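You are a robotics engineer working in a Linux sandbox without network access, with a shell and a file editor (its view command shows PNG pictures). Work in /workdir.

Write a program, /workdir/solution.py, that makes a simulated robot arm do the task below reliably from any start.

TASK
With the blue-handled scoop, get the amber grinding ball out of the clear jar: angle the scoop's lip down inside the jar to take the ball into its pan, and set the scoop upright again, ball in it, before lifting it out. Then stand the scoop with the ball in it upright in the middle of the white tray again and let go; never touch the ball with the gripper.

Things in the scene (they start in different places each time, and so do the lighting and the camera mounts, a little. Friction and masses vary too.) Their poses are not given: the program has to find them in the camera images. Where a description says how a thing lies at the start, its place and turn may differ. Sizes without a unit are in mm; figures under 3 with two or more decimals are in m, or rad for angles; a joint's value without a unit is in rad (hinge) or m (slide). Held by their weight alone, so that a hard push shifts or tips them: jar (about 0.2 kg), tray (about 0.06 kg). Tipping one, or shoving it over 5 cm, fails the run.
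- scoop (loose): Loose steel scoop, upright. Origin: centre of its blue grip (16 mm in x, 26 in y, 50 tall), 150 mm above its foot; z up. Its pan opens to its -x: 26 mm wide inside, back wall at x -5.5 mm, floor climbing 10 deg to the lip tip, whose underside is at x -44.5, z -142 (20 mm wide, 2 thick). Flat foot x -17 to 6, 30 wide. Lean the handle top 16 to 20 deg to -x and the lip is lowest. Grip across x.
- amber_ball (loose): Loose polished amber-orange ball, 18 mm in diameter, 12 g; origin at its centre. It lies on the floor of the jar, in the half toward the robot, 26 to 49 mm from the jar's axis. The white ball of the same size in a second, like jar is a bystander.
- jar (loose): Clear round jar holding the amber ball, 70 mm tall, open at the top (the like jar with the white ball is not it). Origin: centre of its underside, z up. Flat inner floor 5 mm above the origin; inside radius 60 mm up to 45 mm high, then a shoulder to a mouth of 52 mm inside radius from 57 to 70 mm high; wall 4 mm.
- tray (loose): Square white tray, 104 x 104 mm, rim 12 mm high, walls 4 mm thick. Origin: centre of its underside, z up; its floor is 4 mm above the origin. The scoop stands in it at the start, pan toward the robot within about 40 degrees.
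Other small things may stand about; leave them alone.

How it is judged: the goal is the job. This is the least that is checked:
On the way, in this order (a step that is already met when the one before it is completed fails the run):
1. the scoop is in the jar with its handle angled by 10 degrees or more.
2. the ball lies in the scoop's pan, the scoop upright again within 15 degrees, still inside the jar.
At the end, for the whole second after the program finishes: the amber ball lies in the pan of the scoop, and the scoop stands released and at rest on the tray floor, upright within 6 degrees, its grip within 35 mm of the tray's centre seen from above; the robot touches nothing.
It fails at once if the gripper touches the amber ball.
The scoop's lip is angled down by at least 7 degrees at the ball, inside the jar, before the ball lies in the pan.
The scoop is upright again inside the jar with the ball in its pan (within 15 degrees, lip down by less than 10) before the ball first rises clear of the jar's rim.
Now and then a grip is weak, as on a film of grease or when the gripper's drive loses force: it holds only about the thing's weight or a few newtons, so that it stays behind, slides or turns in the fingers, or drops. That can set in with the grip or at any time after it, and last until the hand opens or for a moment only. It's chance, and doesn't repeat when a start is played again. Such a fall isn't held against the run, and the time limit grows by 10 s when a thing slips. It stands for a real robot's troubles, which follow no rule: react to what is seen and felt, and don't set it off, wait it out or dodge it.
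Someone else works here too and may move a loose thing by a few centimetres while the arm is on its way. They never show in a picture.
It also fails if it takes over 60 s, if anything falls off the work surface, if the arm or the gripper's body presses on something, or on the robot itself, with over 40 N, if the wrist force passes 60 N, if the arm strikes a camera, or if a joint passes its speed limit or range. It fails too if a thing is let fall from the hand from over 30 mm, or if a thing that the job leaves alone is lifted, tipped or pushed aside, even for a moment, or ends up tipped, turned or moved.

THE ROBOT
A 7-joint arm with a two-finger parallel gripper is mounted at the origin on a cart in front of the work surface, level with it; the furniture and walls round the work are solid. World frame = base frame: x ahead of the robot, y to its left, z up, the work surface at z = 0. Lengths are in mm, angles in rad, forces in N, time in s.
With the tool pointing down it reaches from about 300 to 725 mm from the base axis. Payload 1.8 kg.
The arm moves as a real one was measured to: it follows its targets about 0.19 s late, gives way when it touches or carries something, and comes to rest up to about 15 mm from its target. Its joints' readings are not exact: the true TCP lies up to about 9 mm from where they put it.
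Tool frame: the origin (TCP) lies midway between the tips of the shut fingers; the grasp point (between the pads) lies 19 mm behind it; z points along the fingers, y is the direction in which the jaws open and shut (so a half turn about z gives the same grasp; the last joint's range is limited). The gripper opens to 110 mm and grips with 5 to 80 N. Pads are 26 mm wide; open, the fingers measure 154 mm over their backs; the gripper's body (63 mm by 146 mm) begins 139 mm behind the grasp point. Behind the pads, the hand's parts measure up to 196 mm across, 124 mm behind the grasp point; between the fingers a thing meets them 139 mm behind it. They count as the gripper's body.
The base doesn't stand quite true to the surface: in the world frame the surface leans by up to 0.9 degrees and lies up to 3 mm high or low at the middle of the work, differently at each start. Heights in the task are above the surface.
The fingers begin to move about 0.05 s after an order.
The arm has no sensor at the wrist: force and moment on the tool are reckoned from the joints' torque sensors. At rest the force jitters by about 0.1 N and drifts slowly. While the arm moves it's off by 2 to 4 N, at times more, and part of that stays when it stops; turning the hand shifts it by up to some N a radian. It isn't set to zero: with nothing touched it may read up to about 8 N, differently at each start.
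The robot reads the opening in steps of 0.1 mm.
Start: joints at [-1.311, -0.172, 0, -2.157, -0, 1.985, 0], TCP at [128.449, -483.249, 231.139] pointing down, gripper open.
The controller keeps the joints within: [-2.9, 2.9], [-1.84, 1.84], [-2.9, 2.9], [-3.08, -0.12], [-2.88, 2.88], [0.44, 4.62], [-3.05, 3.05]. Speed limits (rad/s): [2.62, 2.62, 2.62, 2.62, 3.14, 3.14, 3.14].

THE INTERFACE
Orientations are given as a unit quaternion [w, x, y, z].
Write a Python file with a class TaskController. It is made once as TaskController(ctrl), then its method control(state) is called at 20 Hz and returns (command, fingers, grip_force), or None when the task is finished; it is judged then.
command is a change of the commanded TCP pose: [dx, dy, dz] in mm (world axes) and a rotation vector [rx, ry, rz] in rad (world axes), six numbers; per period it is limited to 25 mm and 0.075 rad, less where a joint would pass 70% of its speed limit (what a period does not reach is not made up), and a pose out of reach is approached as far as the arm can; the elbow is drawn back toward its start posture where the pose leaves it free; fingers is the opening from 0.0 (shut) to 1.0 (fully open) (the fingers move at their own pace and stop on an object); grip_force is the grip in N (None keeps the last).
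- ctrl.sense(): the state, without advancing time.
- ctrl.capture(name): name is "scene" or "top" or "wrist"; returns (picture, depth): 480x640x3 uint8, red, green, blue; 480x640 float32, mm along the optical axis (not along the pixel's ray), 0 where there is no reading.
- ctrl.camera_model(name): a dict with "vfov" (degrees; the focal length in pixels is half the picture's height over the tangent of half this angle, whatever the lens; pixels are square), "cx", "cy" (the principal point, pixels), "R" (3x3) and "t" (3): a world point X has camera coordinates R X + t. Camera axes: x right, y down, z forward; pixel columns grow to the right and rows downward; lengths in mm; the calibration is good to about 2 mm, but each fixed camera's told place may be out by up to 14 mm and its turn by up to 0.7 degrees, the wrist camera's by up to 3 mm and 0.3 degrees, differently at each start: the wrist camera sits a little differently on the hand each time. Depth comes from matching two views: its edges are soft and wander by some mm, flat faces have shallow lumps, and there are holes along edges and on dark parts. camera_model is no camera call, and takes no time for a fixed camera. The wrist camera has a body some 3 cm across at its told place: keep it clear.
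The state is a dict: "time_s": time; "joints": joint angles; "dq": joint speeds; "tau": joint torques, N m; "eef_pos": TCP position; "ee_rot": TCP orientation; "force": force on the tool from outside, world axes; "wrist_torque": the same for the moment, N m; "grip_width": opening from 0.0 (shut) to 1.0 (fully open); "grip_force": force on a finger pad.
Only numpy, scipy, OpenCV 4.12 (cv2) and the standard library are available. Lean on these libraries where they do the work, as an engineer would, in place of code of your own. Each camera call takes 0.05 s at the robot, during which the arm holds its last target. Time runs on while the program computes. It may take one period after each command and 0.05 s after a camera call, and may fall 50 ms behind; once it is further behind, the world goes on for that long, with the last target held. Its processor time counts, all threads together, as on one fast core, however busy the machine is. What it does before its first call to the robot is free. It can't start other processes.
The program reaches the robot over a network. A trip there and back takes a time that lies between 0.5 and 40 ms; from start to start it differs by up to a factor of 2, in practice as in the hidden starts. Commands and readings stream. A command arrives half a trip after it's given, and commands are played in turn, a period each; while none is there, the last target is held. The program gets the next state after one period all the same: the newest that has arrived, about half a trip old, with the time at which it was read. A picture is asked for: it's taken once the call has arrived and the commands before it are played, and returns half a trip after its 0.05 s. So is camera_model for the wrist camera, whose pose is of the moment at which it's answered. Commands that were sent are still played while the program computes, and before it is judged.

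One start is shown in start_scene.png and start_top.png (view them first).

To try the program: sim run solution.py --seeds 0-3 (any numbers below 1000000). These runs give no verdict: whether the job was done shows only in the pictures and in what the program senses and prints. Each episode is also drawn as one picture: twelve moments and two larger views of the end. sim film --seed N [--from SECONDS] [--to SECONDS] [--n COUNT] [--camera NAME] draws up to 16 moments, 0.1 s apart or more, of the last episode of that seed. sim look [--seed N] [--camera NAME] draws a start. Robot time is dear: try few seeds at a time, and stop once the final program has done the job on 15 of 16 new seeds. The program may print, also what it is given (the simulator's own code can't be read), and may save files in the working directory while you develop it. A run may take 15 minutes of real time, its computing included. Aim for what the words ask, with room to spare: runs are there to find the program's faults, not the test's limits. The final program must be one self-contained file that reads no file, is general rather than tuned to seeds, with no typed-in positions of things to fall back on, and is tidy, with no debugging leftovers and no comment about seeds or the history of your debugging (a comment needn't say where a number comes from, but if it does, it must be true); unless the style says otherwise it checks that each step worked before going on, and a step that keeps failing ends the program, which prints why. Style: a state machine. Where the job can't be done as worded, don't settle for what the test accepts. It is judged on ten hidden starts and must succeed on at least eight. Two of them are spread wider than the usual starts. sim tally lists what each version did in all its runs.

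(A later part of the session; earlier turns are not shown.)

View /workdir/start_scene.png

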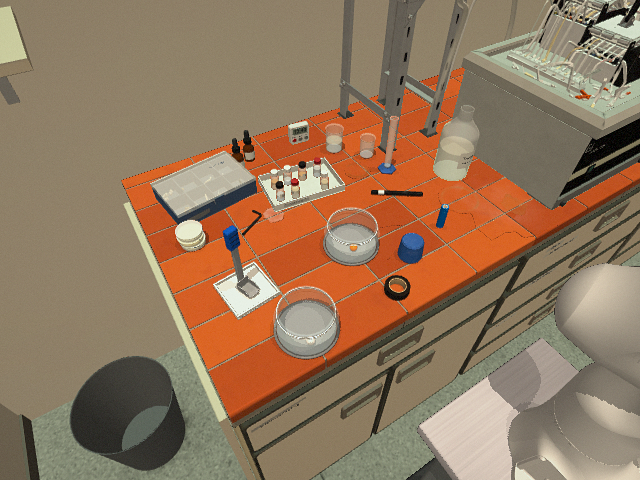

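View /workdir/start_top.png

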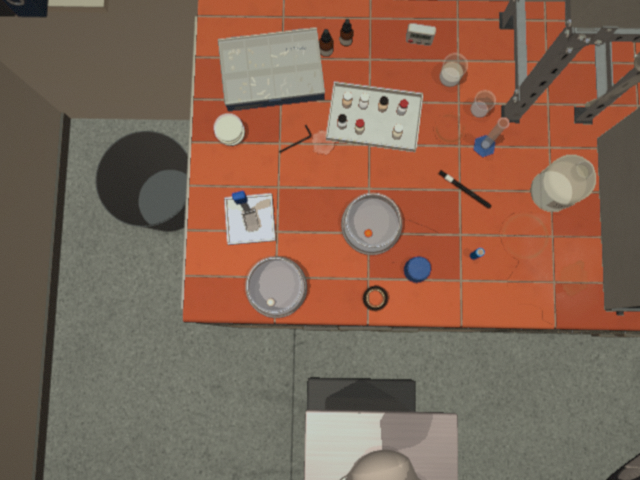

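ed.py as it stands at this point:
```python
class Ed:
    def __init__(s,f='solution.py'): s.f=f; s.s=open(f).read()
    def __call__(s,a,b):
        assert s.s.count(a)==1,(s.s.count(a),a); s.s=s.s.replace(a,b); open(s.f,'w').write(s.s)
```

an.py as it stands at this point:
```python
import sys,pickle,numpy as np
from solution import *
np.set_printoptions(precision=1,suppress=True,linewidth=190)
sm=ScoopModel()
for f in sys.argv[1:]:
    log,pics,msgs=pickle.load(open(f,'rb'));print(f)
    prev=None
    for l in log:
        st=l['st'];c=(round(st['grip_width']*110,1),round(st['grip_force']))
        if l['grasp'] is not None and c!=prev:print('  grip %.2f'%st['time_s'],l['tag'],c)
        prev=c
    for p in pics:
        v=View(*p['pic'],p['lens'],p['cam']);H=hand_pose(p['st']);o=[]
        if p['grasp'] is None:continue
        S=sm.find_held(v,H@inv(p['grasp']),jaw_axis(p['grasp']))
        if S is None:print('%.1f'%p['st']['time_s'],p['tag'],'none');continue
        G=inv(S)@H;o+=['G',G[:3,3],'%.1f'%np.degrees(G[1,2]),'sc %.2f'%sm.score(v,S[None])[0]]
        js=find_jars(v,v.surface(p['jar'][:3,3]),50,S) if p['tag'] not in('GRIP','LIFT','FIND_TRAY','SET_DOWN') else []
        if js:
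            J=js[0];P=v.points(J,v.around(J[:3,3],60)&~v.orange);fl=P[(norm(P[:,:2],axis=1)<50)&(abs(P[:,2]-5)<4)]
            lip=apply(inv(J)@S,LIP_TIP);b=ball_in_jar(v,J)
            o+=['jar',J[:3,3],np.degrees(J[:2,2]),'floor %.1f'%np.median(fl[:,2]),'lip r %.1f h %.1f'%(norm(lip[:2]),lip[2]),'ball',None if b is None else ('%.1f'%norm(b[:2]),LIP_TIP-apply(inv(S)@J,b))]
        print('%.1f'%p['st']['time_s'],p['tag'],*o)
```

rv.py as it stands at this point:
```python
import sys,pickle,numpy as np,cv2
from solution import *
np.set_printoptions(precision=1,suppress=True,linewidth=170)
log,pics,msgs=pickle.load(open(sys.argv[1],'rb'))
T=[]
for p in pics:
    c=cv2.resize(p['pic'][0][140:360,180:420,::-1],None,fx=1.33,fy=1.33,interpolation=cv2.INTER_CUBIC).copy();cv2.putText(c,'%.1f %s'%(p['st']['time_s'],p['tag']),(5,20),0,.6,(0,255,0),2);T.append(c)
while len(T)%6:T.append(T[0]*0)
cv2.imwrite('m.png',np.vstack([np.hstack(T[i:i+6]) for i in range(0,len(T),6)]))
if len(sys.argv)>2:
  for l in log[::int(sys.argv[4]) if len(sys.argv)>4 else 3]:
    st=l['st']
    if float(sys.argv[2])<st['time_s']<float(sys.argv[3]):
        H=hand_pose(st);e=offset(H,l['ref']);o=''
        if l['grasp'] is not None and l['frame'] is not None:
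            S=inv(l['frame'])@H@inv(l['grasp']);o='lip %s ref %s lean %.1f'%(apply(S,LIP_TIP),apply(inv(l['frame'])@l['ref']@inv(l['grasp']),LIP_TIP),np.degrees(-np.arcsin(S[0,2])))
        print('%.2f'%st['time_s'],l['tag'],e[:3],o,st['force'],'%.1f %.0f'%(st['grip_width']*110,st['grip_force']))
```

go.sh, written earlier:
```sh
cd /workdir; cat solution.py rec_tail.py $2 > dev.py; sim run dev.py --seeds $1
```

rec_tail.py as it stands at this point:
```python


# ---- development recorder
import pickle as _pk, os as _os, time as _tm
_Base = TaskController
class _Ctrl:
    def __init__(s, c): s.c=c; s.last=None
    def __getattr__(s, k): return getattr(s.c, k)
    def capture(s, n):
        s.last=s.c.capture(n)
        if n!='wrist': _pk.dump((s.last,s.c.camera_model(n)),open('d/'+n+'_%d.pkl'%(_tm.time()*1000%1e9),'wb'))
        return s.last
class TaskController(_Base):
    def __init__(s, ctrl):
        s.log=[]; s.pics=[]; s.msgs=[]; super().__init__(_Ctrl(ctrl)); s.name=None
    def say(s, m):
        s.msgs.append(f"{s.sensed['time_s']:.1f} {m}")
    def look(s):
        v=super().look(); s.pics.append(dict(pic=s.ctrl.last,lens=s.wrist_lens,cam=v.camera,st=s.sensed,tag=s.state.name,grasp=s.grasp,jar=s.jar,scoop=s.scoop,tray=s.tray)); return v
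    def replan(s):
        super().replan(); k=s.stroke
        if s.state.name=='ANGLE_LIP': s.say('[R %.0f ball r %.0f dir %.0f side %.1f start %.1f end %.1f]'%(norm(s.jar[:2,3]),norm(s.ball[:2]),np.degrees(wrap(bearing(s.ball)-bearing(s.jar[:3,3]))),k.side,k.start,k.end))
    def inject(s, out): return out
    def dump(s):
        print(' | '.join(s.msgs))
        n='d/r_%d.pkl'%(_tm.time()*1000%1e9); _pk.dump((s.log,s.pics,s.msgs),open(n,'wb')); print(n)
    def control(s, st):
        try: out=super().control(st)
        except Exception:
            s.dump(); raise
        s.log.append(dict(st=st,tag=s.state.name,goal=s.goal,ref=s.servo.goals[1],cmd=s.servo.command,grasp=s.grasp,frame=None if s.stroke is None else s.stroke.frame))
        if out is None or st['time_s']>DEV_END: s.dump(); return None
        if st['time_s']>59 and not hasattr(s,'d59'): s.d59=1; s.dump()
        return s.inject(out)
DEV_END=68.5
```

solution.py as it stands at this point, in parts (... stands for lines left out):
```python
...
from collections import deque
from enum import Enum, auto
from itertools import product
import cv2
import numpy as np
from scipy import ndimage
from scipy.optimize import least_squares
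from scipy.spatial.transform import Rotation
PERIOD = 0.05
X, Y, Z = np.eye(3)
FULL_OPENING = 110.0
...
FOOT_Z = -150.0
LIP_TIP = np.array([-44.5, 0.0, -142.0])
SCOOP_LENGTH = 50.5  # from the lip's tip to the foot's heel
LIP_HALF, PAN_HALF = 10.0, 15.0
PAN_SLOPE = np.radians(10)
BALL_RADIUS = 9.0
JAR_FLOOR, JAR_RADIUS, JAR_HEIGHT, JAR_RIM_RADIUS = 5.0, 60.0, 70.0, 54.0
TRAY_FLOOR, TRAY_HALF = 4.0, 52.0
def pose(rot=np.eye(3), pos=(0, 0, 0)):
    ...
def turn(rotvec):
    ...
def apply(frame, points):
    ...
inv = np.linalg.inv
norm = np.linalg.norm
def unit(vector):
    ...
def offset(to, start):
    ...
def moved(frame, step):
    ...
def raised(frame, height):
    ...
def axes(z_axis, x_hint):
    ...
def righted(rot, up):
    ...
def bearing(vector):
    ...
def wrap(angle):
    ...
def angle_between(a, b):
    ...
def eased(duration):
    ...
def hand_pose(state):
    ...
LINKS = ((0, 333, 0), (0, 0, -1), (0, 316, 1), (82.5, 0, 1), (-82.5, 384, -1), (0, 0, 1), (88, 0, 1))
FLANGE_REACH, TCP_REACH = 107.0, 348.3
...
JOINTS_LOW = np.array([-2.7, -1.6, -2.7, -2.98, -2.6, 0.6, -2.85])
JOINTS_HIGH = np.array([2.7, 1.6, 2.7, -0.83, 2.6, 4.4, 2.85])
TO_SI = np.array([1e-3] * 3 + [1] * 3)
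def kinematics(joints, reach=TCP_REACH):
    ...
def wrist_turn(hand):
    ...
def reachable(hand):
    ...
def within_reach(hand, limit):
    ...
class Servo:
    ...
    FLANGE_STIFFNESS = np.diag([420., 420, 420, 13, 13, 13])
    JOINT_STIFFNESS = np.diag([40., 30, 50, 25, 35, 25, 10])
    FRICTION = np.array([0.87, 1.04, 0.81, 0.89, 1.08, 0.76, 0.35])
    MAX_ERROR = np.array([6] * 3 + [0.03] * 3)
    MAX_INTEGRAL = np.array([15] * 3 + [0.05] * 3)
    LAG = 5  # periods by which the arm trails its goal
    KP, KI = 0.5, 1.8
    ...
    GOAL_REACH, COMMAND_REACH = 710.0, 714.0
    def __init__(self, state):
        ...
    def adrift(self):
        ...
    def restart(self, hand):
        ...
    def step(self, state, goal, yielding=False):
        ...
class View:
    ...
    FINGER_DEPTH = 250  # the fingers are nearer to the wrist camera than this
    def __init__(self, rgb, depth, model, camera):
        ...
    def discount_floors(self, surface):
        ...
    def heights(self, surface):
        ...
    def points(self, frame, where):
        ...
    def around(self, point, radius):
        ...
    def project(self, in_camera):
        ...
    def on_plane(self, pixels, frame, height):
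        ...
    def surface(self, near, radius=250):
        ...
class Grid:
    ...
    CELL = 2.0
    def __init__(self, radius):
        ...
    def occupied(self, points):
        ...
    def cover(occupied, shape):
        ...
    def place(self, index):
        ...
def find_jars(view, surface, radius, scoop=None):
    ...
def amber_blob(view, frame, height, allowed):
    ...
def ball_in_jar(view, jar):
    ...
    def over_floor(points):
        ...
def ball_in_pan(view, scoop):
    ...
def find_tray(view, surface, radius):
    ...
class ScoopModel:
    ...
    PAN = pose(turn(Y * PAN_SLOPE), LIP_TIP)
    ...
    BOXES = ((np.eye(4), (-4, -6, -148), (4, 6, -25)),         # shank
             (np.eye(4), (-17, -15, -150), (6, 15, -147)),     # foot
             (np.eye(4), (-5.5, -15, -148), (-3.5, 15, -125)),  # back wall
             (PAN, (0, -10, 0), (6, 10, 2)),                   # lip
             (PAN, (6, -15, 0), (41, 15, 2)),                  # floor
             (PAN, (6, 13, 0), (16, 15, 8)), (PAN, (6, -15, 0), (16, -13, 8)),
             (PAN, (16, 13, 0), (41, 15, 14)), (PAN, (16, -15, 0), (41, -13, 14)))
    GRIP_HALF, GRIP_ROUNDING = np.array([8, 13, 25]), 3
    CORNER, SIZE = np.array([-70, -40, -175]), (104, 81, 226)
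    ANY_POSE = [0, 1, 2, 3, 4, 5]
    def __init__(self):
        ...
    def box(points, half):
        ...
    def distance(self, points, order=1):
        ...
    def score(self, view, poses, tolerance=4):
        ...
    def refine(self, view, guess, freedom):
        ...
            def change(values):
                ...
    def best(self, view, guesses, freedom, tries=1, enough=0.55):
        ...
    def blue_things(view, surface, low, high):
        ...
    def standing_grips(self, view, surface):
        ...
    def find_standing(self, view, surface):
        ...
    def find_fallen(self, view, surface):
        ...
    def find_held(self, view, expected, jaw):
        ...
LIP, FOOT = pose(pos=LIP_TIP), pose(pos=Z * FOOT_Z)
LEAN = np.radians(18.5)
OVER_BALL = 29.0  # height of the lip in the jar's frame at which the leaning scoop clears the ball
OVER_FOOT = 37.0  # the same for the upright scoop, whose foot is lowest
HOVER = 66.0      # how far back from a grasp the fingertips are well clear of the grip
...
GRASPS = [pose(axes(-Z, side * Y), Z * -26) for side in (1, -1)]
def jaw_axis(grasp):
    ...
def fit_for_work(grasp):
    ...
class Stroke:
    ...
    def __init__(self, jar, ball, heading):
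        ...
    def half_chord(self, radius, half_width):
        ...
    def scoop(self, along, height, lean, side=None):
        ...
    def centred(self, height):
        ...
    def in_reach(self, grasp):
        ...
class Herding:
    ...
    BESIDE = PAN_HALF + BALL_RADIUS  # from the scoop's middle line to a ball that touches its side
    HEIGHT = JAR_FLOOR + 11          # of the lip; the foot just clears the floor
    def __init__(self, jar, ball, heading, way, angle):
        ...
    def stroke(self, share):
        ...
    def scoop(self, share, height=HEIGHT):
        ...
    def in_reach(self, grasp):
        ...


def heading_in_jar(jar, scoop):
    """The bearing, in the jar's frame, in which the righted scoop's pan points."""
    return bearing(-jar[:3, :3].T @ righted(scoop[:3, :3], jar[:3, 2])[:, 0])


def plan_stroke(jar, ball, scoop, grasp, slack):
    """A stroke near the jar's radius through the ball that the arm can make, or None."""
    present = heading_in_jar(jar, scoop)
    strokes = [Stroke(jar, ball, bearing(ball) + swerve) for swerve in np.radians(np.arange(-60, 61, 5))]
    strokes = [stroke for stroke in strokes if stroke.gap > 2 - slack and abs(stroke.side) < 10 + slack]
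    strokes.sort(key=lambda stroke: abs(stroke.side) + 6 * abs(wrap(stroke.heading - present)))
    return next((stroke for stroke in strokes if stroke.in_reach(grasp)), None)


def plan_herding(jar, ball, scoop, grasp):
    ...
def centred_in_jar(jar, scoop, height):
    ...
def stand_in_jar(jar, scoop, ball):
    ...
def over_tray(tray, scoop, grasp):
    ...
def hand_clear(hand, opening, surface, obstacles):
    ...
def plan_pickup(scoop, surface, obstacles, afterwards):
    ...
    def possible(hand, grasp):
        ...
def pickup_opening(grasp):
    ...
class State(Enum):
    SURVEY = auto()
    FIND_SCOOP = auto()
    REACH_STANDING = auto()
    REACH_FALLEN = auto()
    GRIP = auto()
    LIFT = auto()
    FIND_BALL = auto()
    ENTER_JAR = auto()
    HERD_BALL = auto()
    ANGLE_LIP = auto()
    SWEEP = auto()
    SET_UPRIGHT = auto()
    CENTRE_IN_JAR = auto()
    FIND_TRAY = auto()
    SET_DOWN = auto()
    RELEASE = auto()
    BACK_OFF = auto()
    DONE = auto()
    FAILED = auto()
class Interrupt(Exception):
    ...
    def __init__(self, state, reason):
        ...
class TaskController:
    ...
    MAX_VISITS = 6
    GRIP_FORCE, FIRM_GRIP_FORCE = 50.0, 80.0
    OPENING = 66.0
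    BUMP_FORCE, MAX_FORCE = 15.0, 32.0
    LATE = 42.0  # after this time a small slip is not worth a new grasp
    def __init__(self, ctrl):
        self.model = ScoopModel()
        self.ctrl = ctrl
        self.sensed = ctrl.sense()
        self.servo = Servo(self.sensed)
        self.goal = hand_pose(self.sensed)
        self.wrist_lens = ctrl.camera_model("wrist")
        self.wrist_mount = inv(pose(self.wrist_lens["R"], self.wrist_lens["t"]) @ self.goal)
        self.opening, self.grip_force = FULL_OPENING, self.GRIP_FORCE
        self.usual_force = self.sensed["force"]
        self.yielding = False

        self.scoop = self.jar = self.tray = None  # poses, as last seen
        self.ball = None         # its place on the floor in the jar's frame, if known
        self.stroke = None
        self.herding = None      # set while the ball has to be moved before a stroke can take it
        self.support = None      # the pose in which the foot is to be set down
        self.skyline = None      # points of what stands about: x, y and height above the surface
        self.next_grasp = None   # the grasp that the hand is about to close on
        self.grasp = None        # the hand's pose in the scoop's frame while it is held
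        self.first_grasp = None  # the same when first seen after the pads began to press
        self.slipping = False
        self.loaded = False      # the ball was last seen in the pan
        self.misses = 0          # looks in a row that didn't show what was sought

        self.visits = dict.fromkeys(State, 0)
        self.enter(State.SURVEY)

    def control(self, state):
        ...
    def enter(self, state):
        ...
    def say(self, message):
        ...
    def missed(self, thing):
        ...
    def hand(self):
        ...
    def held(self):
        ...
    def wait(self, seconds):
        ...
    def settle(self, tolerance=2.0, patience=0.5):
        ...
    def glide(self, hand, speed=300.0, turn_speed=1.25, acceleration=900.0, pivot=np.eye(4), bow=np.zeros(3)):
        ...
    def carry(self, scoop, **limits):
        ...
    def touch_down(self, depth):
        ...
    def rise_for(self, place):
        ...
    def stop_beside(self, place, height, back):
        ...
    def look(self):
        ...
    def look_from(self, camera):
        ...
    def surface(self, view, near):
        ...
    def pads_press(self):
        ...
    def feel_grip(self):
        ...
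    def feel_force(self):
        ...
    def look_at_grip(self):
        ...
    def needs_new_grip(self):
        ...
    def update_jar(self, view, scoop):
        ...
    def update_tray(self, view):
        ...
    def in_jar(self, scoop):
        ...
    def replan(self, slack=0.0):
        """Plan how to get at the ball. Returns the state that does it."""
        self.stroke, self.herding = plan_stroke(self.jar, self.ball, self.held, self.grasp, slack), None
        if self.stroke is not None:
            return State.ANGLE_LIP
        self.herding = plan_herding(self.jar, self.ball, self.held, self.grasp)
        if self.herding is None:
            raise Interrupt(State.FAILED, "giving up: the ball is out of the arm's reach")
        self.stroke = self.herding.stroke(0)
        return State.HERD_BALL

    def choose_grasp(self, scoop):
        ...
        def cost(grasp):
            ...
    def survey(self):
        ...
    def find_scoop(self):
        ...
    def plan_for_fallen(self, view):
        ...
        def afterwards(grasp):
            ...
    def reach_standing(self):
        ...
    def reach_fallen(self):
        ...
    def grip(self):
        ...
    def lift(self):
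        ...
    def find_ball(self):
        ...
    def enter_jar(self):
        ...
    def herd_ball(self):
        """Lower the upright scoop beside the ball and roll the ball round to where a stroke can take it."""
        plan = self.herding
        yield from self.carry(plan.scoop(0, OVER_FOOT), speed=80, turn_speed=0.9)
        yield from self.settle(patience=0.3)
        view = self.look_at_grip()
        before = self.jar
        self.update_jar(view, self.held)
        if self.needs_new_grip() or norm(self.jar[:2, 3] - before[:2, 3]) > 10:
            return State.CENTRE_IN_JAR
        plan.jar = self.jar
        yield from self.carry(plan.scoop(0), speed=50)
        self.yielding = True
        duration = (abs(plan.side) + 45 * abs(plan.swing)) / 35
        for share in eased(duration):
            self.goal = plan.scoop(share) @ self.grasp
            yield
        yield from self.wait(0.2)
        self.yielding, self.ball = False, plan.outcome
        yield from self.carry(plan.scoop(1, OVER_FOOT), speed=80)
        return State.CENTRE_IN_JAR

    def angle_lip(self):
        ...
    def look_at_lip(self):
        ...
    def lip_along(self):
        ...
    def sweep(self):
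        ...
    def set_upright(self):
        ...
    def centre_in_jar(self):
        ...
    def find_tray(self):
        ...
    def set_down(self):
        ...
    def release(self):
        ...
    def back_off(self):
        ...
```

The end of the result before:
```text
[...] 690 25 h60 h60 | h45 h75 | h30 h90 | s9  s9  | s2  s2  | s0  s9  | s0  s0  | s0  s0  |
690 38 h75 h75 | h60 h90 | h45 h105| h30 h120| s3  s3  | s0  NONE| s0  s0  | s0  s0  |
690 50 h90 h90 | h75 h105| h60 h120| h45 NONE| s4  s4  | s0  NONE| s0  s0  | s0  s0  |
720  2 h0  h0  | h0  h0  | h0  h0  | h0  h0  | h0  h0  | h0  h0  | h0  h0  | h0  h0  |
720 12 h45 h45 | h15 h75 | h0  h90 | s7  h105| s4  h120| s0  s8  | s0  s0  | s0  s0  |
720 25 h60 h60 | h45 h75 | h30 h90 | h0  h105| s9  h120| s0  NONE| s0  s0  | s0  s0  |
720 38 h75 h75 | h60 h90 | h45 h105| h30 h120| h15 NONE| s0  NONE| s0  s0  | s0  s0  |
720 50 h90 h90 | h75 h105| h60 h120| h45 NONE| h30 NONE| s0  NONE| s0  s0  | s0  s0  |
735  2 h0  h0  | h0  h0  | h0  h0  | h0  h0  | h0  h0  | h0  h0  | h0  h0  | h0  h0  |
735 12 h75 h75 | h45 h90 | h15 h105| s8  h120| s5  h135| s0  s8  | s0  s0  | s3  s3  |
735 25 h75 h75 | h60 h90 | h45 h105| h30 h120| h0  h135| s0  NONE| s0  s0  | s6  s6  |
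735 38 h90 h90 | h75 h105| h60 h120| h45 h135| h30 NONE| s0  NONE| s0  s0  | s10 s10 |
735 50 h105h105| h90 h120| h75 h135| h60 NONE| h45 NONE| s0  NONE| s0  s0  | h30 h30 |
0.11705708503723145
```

```bash
cd /workdir && export OMP_NUM_THREADS=1 && cat > e2.py <<'EOF'
from ed import Ed
r=Ed()
r('''def plan_stroke(jar, ball, scoop, grasp, slack):
    """A stroke near the jar's radius through the ball that the arm can make, or None."""''','''def plan_stroke(jar, ball, scoop, grasp, least_gap, most_side):
    """The stroke nearest to the jar's radius through the ball that the arm can make, or None."""''')
r("stroke.gap > 2 - slack and abs(stroke.side) < 10 + slack]","stroke.gap > least_gap and abs(stroke.side) < most_side]")
r('''        self.stroke, self.herding = plan_stroke(self.jar, self.ball, self.held, self.grasp, slack), None
        if self.stroke is not None:
            return State.ANGLE_LIP
        self.herding = plan_herding(self.jar, self.ball, self.held, self.grasp)
        if self.herding is None:
            raise Interrupt(State.FAILED, "giving up: the ball is out of the arm's reach")
        self.stroke = self.herding.stroke(0)
        return State.HERD_BALL
''','''        scene = self.jar, self.ball, self.held, self.grasp
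        self.stroke = plan_stroke(*scene, least_gap=2 - slack, most_side=10 + slack)
        if self.stroke is None:
            self.herding = plan_herding(*scene)
            if self.herding is not None:
                self.stroke = self.herding.stroke(0)
                return State.HERD_BALL
            # A stroke far off the radius may lose the ball, but rolls it the right way for the next.
            self.stroke = plan_stroke(*scene, least_gap=-2, most_side=28)
        if self.stroke is None:
            raise Interrupt(State.FAILED, "giving up: the ball is out of the arm's reach")
        return State.ANGLE_LIP
''')
r("# set while the ball has to be moved before a stroke can take it","# the plan for a ball that must be moved before a stroke can take it")
r=Ed('rec_tail.py')
r('''    def replan(s):
        super().replan(); k=s.stroke
        if s.state.name=='ANGLE_LIP': s.say(''','''    def replan(s,**kw):
        o=super().replan(**kw); k=s.stroke
        if o.name=='HERD_BALL' and s.state.name!='FIND_BALL': h=s.herding; s.say('[herd r %.0f dir %.0f swing %.0f side %.0f -> r %.0f dir %.0f]'%(norm(s.ball[:2]),np.degrees(wrap(bearing(s.ball)-bearing(s.jar[:3,3]))),np.degrees(h.swing),h.side,norm(h.outcome),np.degrees(wrap(bearing(h.outcome)-bearing(s.jar[:3,3])))))
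        elif s.state.name in('ANGLE_LIP','CENTRE_IN_JAR'): s.say(''')
r("k.side,k.start,k.end))\n","k.side,k.start,k.end))\n        return o\n")
EOF
python e2.py; mv d/* old/ 2>/dev/null; bash go.sh 114; bash go.sh 102
```

```text
seed 114: ran (42.88 s, 0.81 s of it while the program computed)
  peaks (forces smoothed over 0.04 s; joint_speed as a share of its limit): {'wrist_N': 3.03, 'joint_speed': 0.42}
  printed:
    0.0 SURVEY | 3.6 FIND_SCOOP | 4.2 REACH_STANDING | 7.0 GRIP | 8.1 LIFT | 8.9 FIND_BALL | 11.4 ENTER_JAR | 12.8 [herd r 4 dir 34 swing 0 side -29 -> r 24 dir 119] | 13.7 HERD_BALL | 17.0 CENTRE_IN_JAR | 18.1 FIND_BALL | 20.3 ENTER_JAR | 23.2 ANGLE_LIP | 24.9 [R 637 ball r 24 dir 117 side -0.0 start 9.1 end 57.1] | 26.4 SWEEP | 29.4 SET_UPRIGHT | 31.8 CENTRE_IN_JAR | 33.0 FIND_TRAY | 36.8 SET_DOWN | 39.5 RELEASE | 40.8 FIND_SCOOP | 41.4 DONE
    d/r_220040836.pkl
seed 114 drawn, picture: /workdir/pics/film_32_114.png
1 run
seed 102: ran (33.8 s, 0.82 s of it while the program computed)
  peaks (forces smoothed over 0.04 s; joint_speed as a share of its limit): {'wrist_N': 2.96, 'joint_speed': 0.46}
  printed:
    0.0 SURVEY | 3.2 FIND_SCOOP | 3.8 REACH_STANDING | 6.8 GRIP | 7.9 LIFT | 8.8 FIND_BALL | 12.7 ENTER_JAR | 14.8 ANGLE_LIP | 16.6 [R 650 ball r 31 dir -26 side 8.1 start 14.8 end 55.1] | 18.1 SWEEP | 21.0 SET_UPRIGHT | 23.4 CENTRE_IN_JAR | 24.6 FIND_TRAY | 27.9 SET_DOWN | 30.4 RELEASE | 31.7 FIND_SCOOP | 32.2 DONE
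    d/r_220089124.pkl
seed 102 drawn, picture: /workdir/pics/film_33_102.png
1 run
```

```bash
cd /workdir && export OMP_NUM_THREADS=1 && python an.py d/*.pkl 2>/dev/null | head -0; python an.py d/r_220040836.pkl d/r_220089124.pkl; python rv.py d/r_220040836.pkl 13.7 18 4
```

View /workdir/m.png

```text
d/r_220040836.pkl
8.1 GRIP G [  0.2  -0.7 -25. ] -0.8 sc 0.90
8.9 LIFT G [  0.2  -0.7 -25. ] -0.5 sc 0.89
9.9 FIND_BALL G [  0.2  -0.4 -25.1] -0.3 sc 0.90 jar [586.9 243.7  10. ] [-1.9  1.2] floor 5.4 lip r 149.9 h 99.8 ball ('4.5', array([   8.9, -150.7,   86. ]))
11.4 FIND_BALL G [  0.2  -0.5 -25. ] -0.3 sc 0.90 jar [587.5 242.4   3. ] [-1.8  1.3] floor 5.3 lip r 76.5 h 105.9 ball ('3.8', array([-20. , -75. ,  90.2]))
12.8 ENTER_JAR G [  0.2  -0.6 -24.9] -0.6 sc 0.89 jar [587.3 241.2   1.3] [-1.7  1.3] floor 5.3 lip r 27.3 h 103.1 ball ('5.5', array([-23.2,  -2.4,  89.1]))
14.9 HERD_BALL G [  0.2  -0.4 -25. ] -0.4 sc 0.85 jar [586.2 242.8   0.6] [-1.7  1.3] floor 5.5 lip r 48.0 h 36.9 ball None
18.1 CENTRE_IN_JAR G [  0.2  -0.4 -25. ] -0.3 sc 0.90 jar [585.9 243.2   1. ] [-1.7  1.3] floor 5.4 lip r 25.1 h 38.0 ball None
19.0 FIND_BALL G [  0.2  -0.5 -25. ] -0.1 sc 0.91 jar [587.7 241.2   6.8] [-1.8  1.3] floor 5.5 lip r 25.1 h 102.3 ball None
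20.3 FIND_BALL G [  0.3  -0.4 -25. ] -0.4 sc 0.87 jar [587.9 242.8   2.5] [-1.8  1.3] floor 5.4 lip r 67.8 h 109.3 ball ('24.8', array([-35.9, -29.4,  95.4]))
22.3 ENTER_JAR G [  0.3  -0.5 -25. ] -0.3 sc 0.90 jar [588.1 241.8   0.8] [-1.7  1.2] floor 5.5 lip r 26.5 h 102.5 ball None
24.9 ANGLE_LIP G [  0.3  -0.3 -25. ] -0.1 sc 0.90 jar [586.3 249.4   2.7] [-1.8  0.7] floor 5.4 lip r 7.5 h 26.8 ball ('24.1', array([24.4, -6.3,  5.2]))
28.0 SWEEP G [  0.3  -0.4 -25. ] -0.4 sc 0.89 jar [585.6 250.2   3. ] [-1.8  0.6] floor 5.5 lip r 38.0 h 5.4 ball ('43.6', array([ 2.6,  1.4, -9.9]))
29.4 SWEEP G [  0.3  -0.5 -24.9] -0.5 sc 0.78 jar [585.6 250.7   3.3] [-1.8  0.6] floor 5.4 lip r 56.2 h 5.4 ball ('48.7', array([-9.9,  2.6, -5.7]))
33.0 CENTRE_IN_JAR G [  0.3  -0.4 -25. ] -0.4 sc 0.83 jar [586.8 243.4   0.9] [-1.7  1.2] floor 5.4 lip r 32.0 h 40.8 ball ('4.8', array([-27.1,   6.9,  26.6]))
33.9 FIND_TRAY G [  0.3  -0.4 -25. ] -0.3 sc 0.84
36.1 FIND_TRAY G [  0.3  -0.5 -25. ] -0.5 sc 0.82
38.1 SET_DOWN G [  0.3  -0.3 -24.9] -0.3 sc 0.82
d/r_220089124.pkl
7.9 GRIP G [  0.8   1.1 -25.4] -0.5 sc 0.90
8.8 LIFT G [  0.9   1.2 -25.4] -0.4 sc 0.87
9.8 FIND_BALL G [  0.9   1.2 -25.3] -0.3 sc 0.87 jar [626.  186.4   2. ] [-1.   0.9] floor 5.4 lip r 136.1 h 111.0 ball ('31.3', array([  84.9, -124.2,   97.9]))
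12.7 FIND_BALL G [  0.8   1.2 -25.3] -0.3 sc 0.91 jar [625.5 189.3   1.4] [-1.   0.3] floor 5.4 lip r 85.3 h 112.0 ball ('32.1', array([-12.2, -71.3,  97.3]))
14.0 ENTER_JAR G [  0.9   1.  -25.4] -0.4 sc 0.89 jar [625.  189.6   1.1] [-1.   0.3] floor 5.4 lip r 24.3 h 102.7 ball None
16.6 ANGLE_LIP G [  0.9   1.  -25.3] -0.5 sc 0.87 jar [622.8 186.9  -1.4] [-0.8  0.7] floor 5.4 lip r 21.2 h 30.7 ball ('31.2', array([17.9, -4.5, 11.6]))
19.5 SWEEP G [  0.9   1.1 -25.2] -0.4 sc 0.89 jar [623.1 188.1  -1.5] [-0.8  0.6] floor 5.5 lip r 39.8 h 5.6 ball ('43.8', array([ 1.2, -0.5, -9.3]))
21.0 SWEEP G [  0.9   1.1 -25.3] -0.5 sc 0.79 jar [623.1 188.   -1.8] [-0.8  0.7] floor 5.4 lip r 56.3 h 5.6 ball ('50.1', array([-8.4, -1.8, -6.1]))
24.6 CENTRE_IN_JAR G [  0.8   1.1 -25.4] -0.5 sc 0.82 jar [628.1 190.7   0.6] [-0.9  0.3] floor 5.5 lip r 21.8 h 35.0 ball ('8.3', array([-28.5,   3.7,  21. ]))
25.6 FIND_TRAY G [  0.8   1.1 -25.4] -0.4 sc 0.81
27.2 FIND_TRAY G [  0.9   1.2 -25.4] -0.3 sc 0.83
29.2 SET_DOWN G [  0.8   1.2 -25.4] -0.2 sc 0.82
13.88 HERD_BALL [-1.8 -0.2 -3.3] lip [-23.4  -1.8  35.5] ref [-25.3   0.   39. ] lean 0.4 [ 1.2  2.1 -2. ] 13.9 50
14.08 HERD_BALL [-4.6 -0.5  1.3] lip [-25.5   3.9  39.8] ref [-28.6   7.6  38.5] lean 0.1 [-0.8  1.1 -1.4] 13.9 50
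14.28 HERD_BALL [-5.8 -1.9  5.1] lip [-30.4  18.   42.8] ref [-34.7  21.7  37.5] lean -0.1 [-0.2  1.2 -0.7] 13.9 50
14.48 HERD_BALL [-1.  -1.8  0.8] lip [-36.   29.5  37.7] ref [-38.   29.2  37. ] lean -0.0 [ 0.6  0.4 -1.4] 13.9 50
14.68 HERD_BALL [-0.1 -0.8 -2. ] lip [-37.1  29.5  34.9] ref [-38.   29.2  37. ] lean 0.1 [-0.7  1.6 -1.1] 13.9 50
14.98 HERD_BALL [ 0.3 -0.6 -0.7] lip [-37.6  29.1  36.3] ref [-38.   28.5  37. ] lean 0.0 [-0.4  1.7 -1.2] 13.9 50
15.18 HERD_BALL [ 0.3 -0.6  0.5] lip [-37.6  29.1  36.3] ref [-38.1  28.5  35.8] lean 0.0 [-0.4  1.9 -0.8] 13.9 50
15.38 HERD_BALL [ 0.2 -0.1  4.1] lip [-38.5  28.5  32.6] ref [-38.3  28.1  28.5] lean -0.1 [-0.4  1.5 -0.3] 13.9 50
15.58 HERD_BALL [-0.3  0.3  1.8] lip [-38.8  27.4  21.4] ref [-38.6  27.7  19.6] lean -0.0 [ 0.7  1.7 -1. ] 13.9 50
15.78 HERD_BALL [-0.9 -0.1 -1.9] lip [-38.   26.3  13.4] ref [-38.8  27.5  15.3] lean 0.1 [-0.9  0.5 -2.3] 13.9 50
15.98 HERD_BALL [ 0.4 -0.6  0.1] lip [-43.   24.1  15.5] ref [-43.2  23.4  15.3] lean -0.1 [ 0.7 -0.2 -0.4] 13.9 50
16.18 HERD_BALL [0.9 1.1 0.9] lip [-51.2  14.6  16.3] ref [-49.7  14.2  15.3] lean -0.1 [-0.2  1.8 -0.5] 13.9 50
16.38 HERD_BALL [ 0.1  3.2 -0.1] lip [-56.3   2.6  15.3] ref [-53.5   4.4  15.3] lean 0.0 [ 0.1  2.  -0.7] 13.9 50
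16.58 HERD_BALL [0.2 1.5 0.1] lip [-56.   -2.1  15.4] ref [-54.9  -1.5  15.3] lean 0.1 [-0.5  2.8 -2. ] 13.9 50
16.78 HERD_BALL [-0.4  0.9  0.5] lip [-55.4  -2.6  15.8] ref [-54.9  -1.7  15.3] lean 0.1 [-1.1  2.7 -2.3] 13.9 50
16.98 HERD_BALL [-0.5  0.6 -3.2] lip [-54.9  -2.7  18.7] ref [-54.9  -1.7  22. ] lean 0.1 [-1.4  3.3 -3.2] 13.9 50
17.18 CENTRE_IN_JAR [-0.   0.1 -2.3] lip [-54.8  -1.9  33.1] ref [-54.9  -1.7  35.4] lean 0.1 [-1.6  2.2  0.4] 13.9 50
17.38 CENTRE_IN_JAR [2.3 2.  5.2] lip [-53.   -0.1  41.7] ref [-49.7  -1.7  36.3] lean -0.2 [-0.6  3.6 -0.7] 13.9 50
17.58 CENTRE_IN_JAR [3.9 1.6 0.2] lip [-38.    0.9  36.5] ref [-34.7  -1.7  36.3] lean 0.1 [ 1.4  1.8 -2.5] 13.9 50
17.78 CENTRE_IN_JAR [ 1.4 -2.3 -2.8] lip [-24.2   0.4  33.3] ref [-26.1  -1.7  36.3] lean 0.3 [ 0.2  2.8 -2.1] 13.9 50
17.98 CENTRE_IN_JAR [ 0.4 -0.8  1.3] lip [-25.5  -0.8  37.6] ref [-26.1  -1.7  36.3] lean 0.0 [-2.   1.4 -2.1] 13.9 50
```

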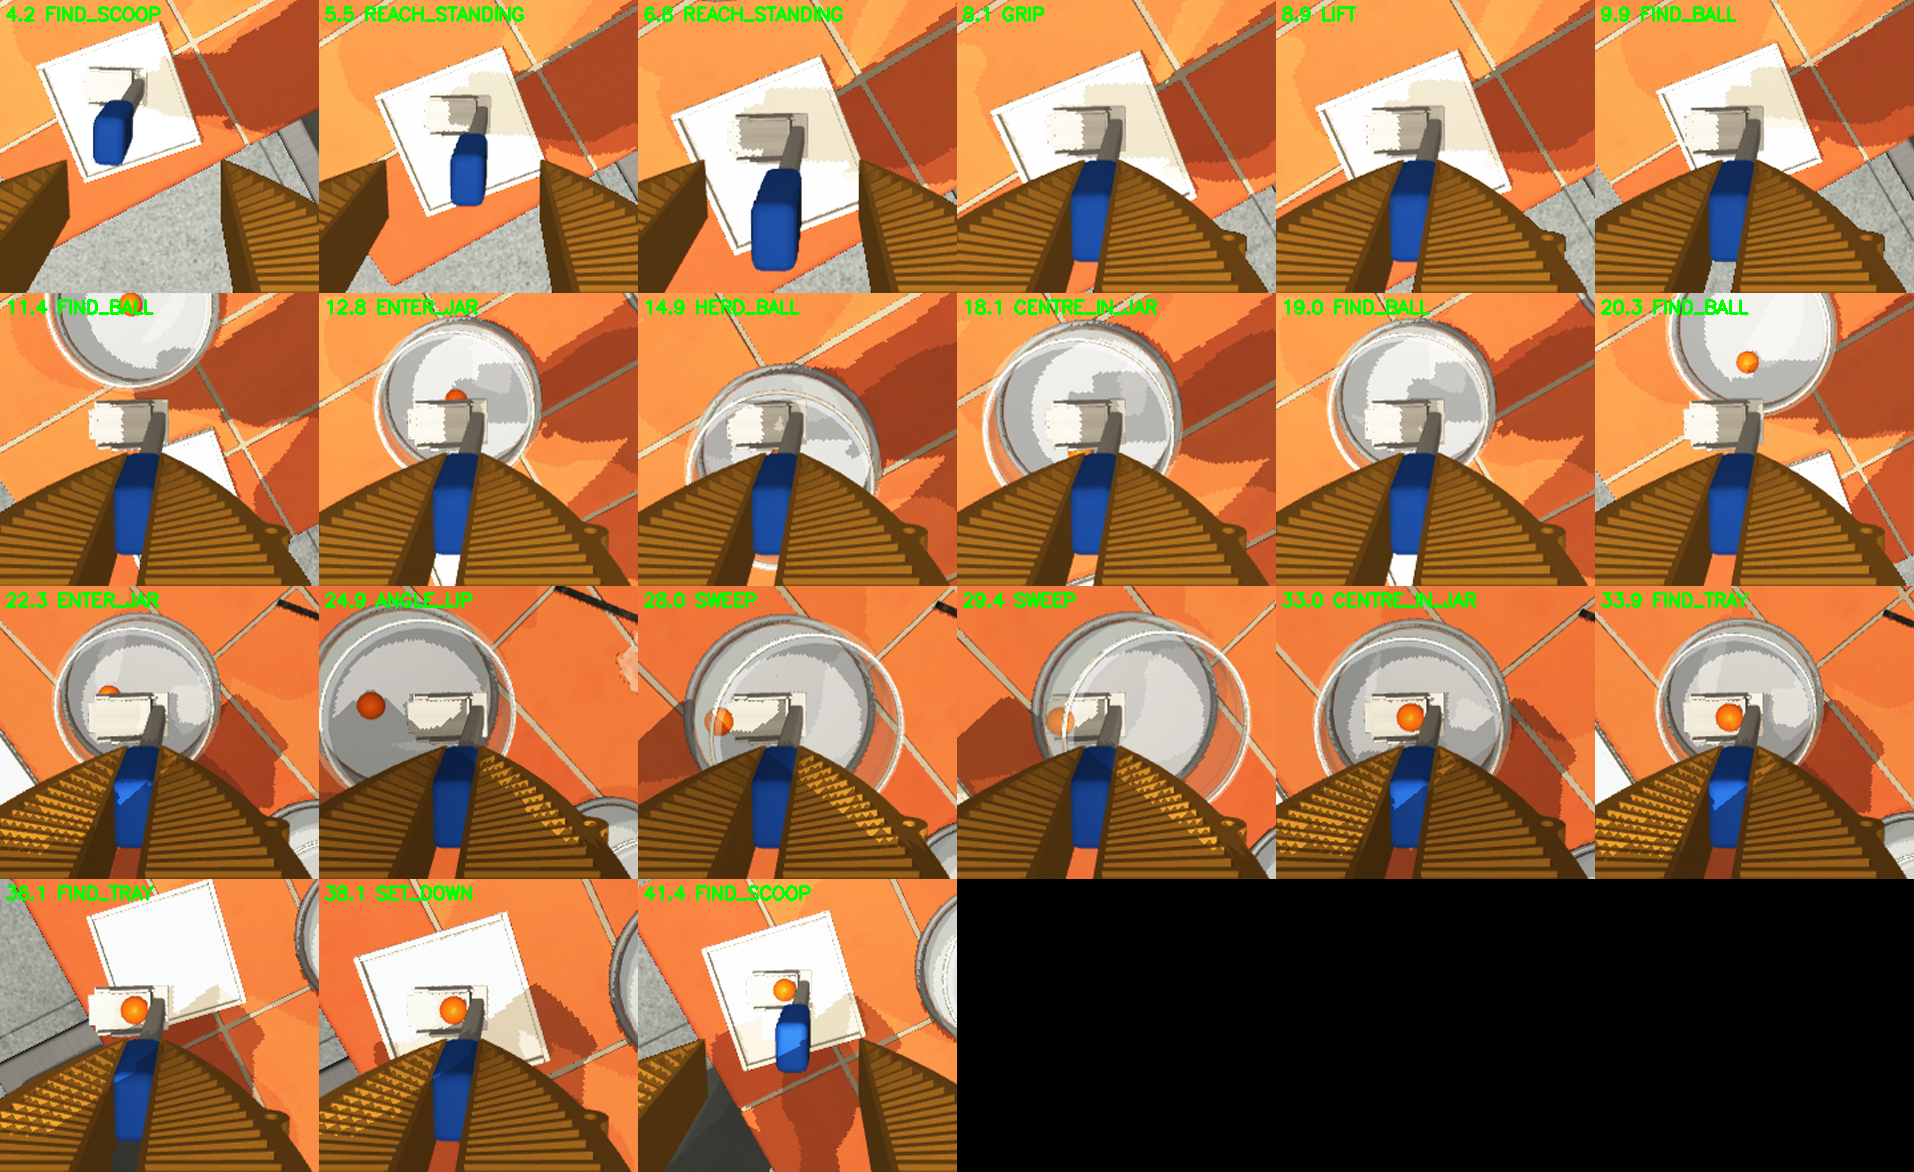

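```bash
cd /workdir && export OMP_NUM_THREADS=1 && cat > e3.py <<'EOF'
from ed import Ed
r=Ed()
r('''        self.yielding, self.ball = False, plan.outcome
        yield from self.carry(plan.scoop(1, OVER_FOOT), speed=80)
        return State.CENTRE_IN_JAR
''','''        self.yielding = False
        yield from self.carry(plan.scoop(1, OVER_FOOT), speed=80)
        # The fingers may hide the ball from here; the look that aims the stroke shows where it really went.
        self.ball = plan.outcome
        return self.replan()
''')
r("/ 35\n","/ 30\n")
EOF
python e3.py; bash go.sh 125;  bash go.sh 143; bash go.sh 135
```

```text
seed 125: ran (40.08 s, 1.04 s of it while the program computed)
  peaks (forces smoothed over 0.04 s; joint_speed as a share of its limit): {'wrist_N': 2.91, 'joint_speed': 0.42}
  printed:
    0.0 SURVEY | 4.1 FIND_SCOOP | 4.7 REACH_STANDING | 7.4 GRIP | 8.5 LIFT | 9.4 FIND_BALL | 13.7 ENTER_JAR | 15.2 [herd r 12 dir 22 swing 15 side -29 -> r 30 dir 88] | 16.1 HERD_BALL | 20.0 ANGLE_LIP | 22.6 [R 710 ball r 28 dir 92 side -0.0 start 12.0 end 57.1] | 24.2 SWEEP | 27.2 SET_UPRIGHT | 29.6 CENTRE_IN_JAR | 30.8 FIND_TRAY | 34.4 SET_DOWN | 37.0 RELEASE | 38.2 FIND_SCOOP | 38.6 DONE
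    d/r_220186469.pkl
seed 125 drawn, picture: /workdir/pics/film_34_125.png
1 run
seed 143: ran (36.37 s, 0.82 s of it while the program computed)
  peaks (forces smoothed over 0.04 s; joint_speed as a share of its limit): {'wrist_N': 2.99, 'joint_speed': 0.42}
  printed:
    0.0 SURVEY | 3.1 FIND_SCOOP | 3.7 REACH_STANDING | 6.6 GRIP | 7.8 LIFT | 8.6 FIND_BALL | 14.7 ENTER_JAR | 16.9 ANGLE_LIP | 18.7 [R 675 ball r 34 dir -42 side 8.7 start 15.1 end 54.9] | 20.4 SWEEP | 23.2 SET_UPRIGHT | 25.6 CENTRE_IN_JAR | 26.7 FIND_TRAY | 30.6 SET_DOWN | 33.3 RELEASE | 34.6 FIND_SCOOP | 34.9 DONE
    d/r_220290743.pkl
seed 143 drawn, picture: /workdir/pics/film_35_143.png
1 run
seed 135: ran (34.78 s, 0.52 s of it while the program computed)
  peaks (forces smoothed over 0.04 s; joint_speed as a share of its limit): {'wrist_N': 2.97, 'joint_speed': 0.48}
  printed:
    0.0 SURVEY | 3.8 FIND_SCOOP | 4.4 REACH_STANDING | 7.1 GRIP | 8.2 LIFT | 9.1 FIND_BALL | 12.3 ENTER_JAR | 14.5 ANGLE_LIP | 16.2 [R 719 ball r 12 dir 60 side -3.0 start -3.7 end 56.5] | 17.9 SWEEP | 21.6 SET_UPRIGHT | 24.0 CENTRE_IN_JAR | 25.1 FIND_TRAY | 29.0 SET_DOWN | 31.7 RELEASE | 33.0 FIND_SCOOP | 33.3 DONE
    d/r_220387091.pkl
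seed 135 drawn, picture: /workdir/pics/film_36_135.png
1 run
```

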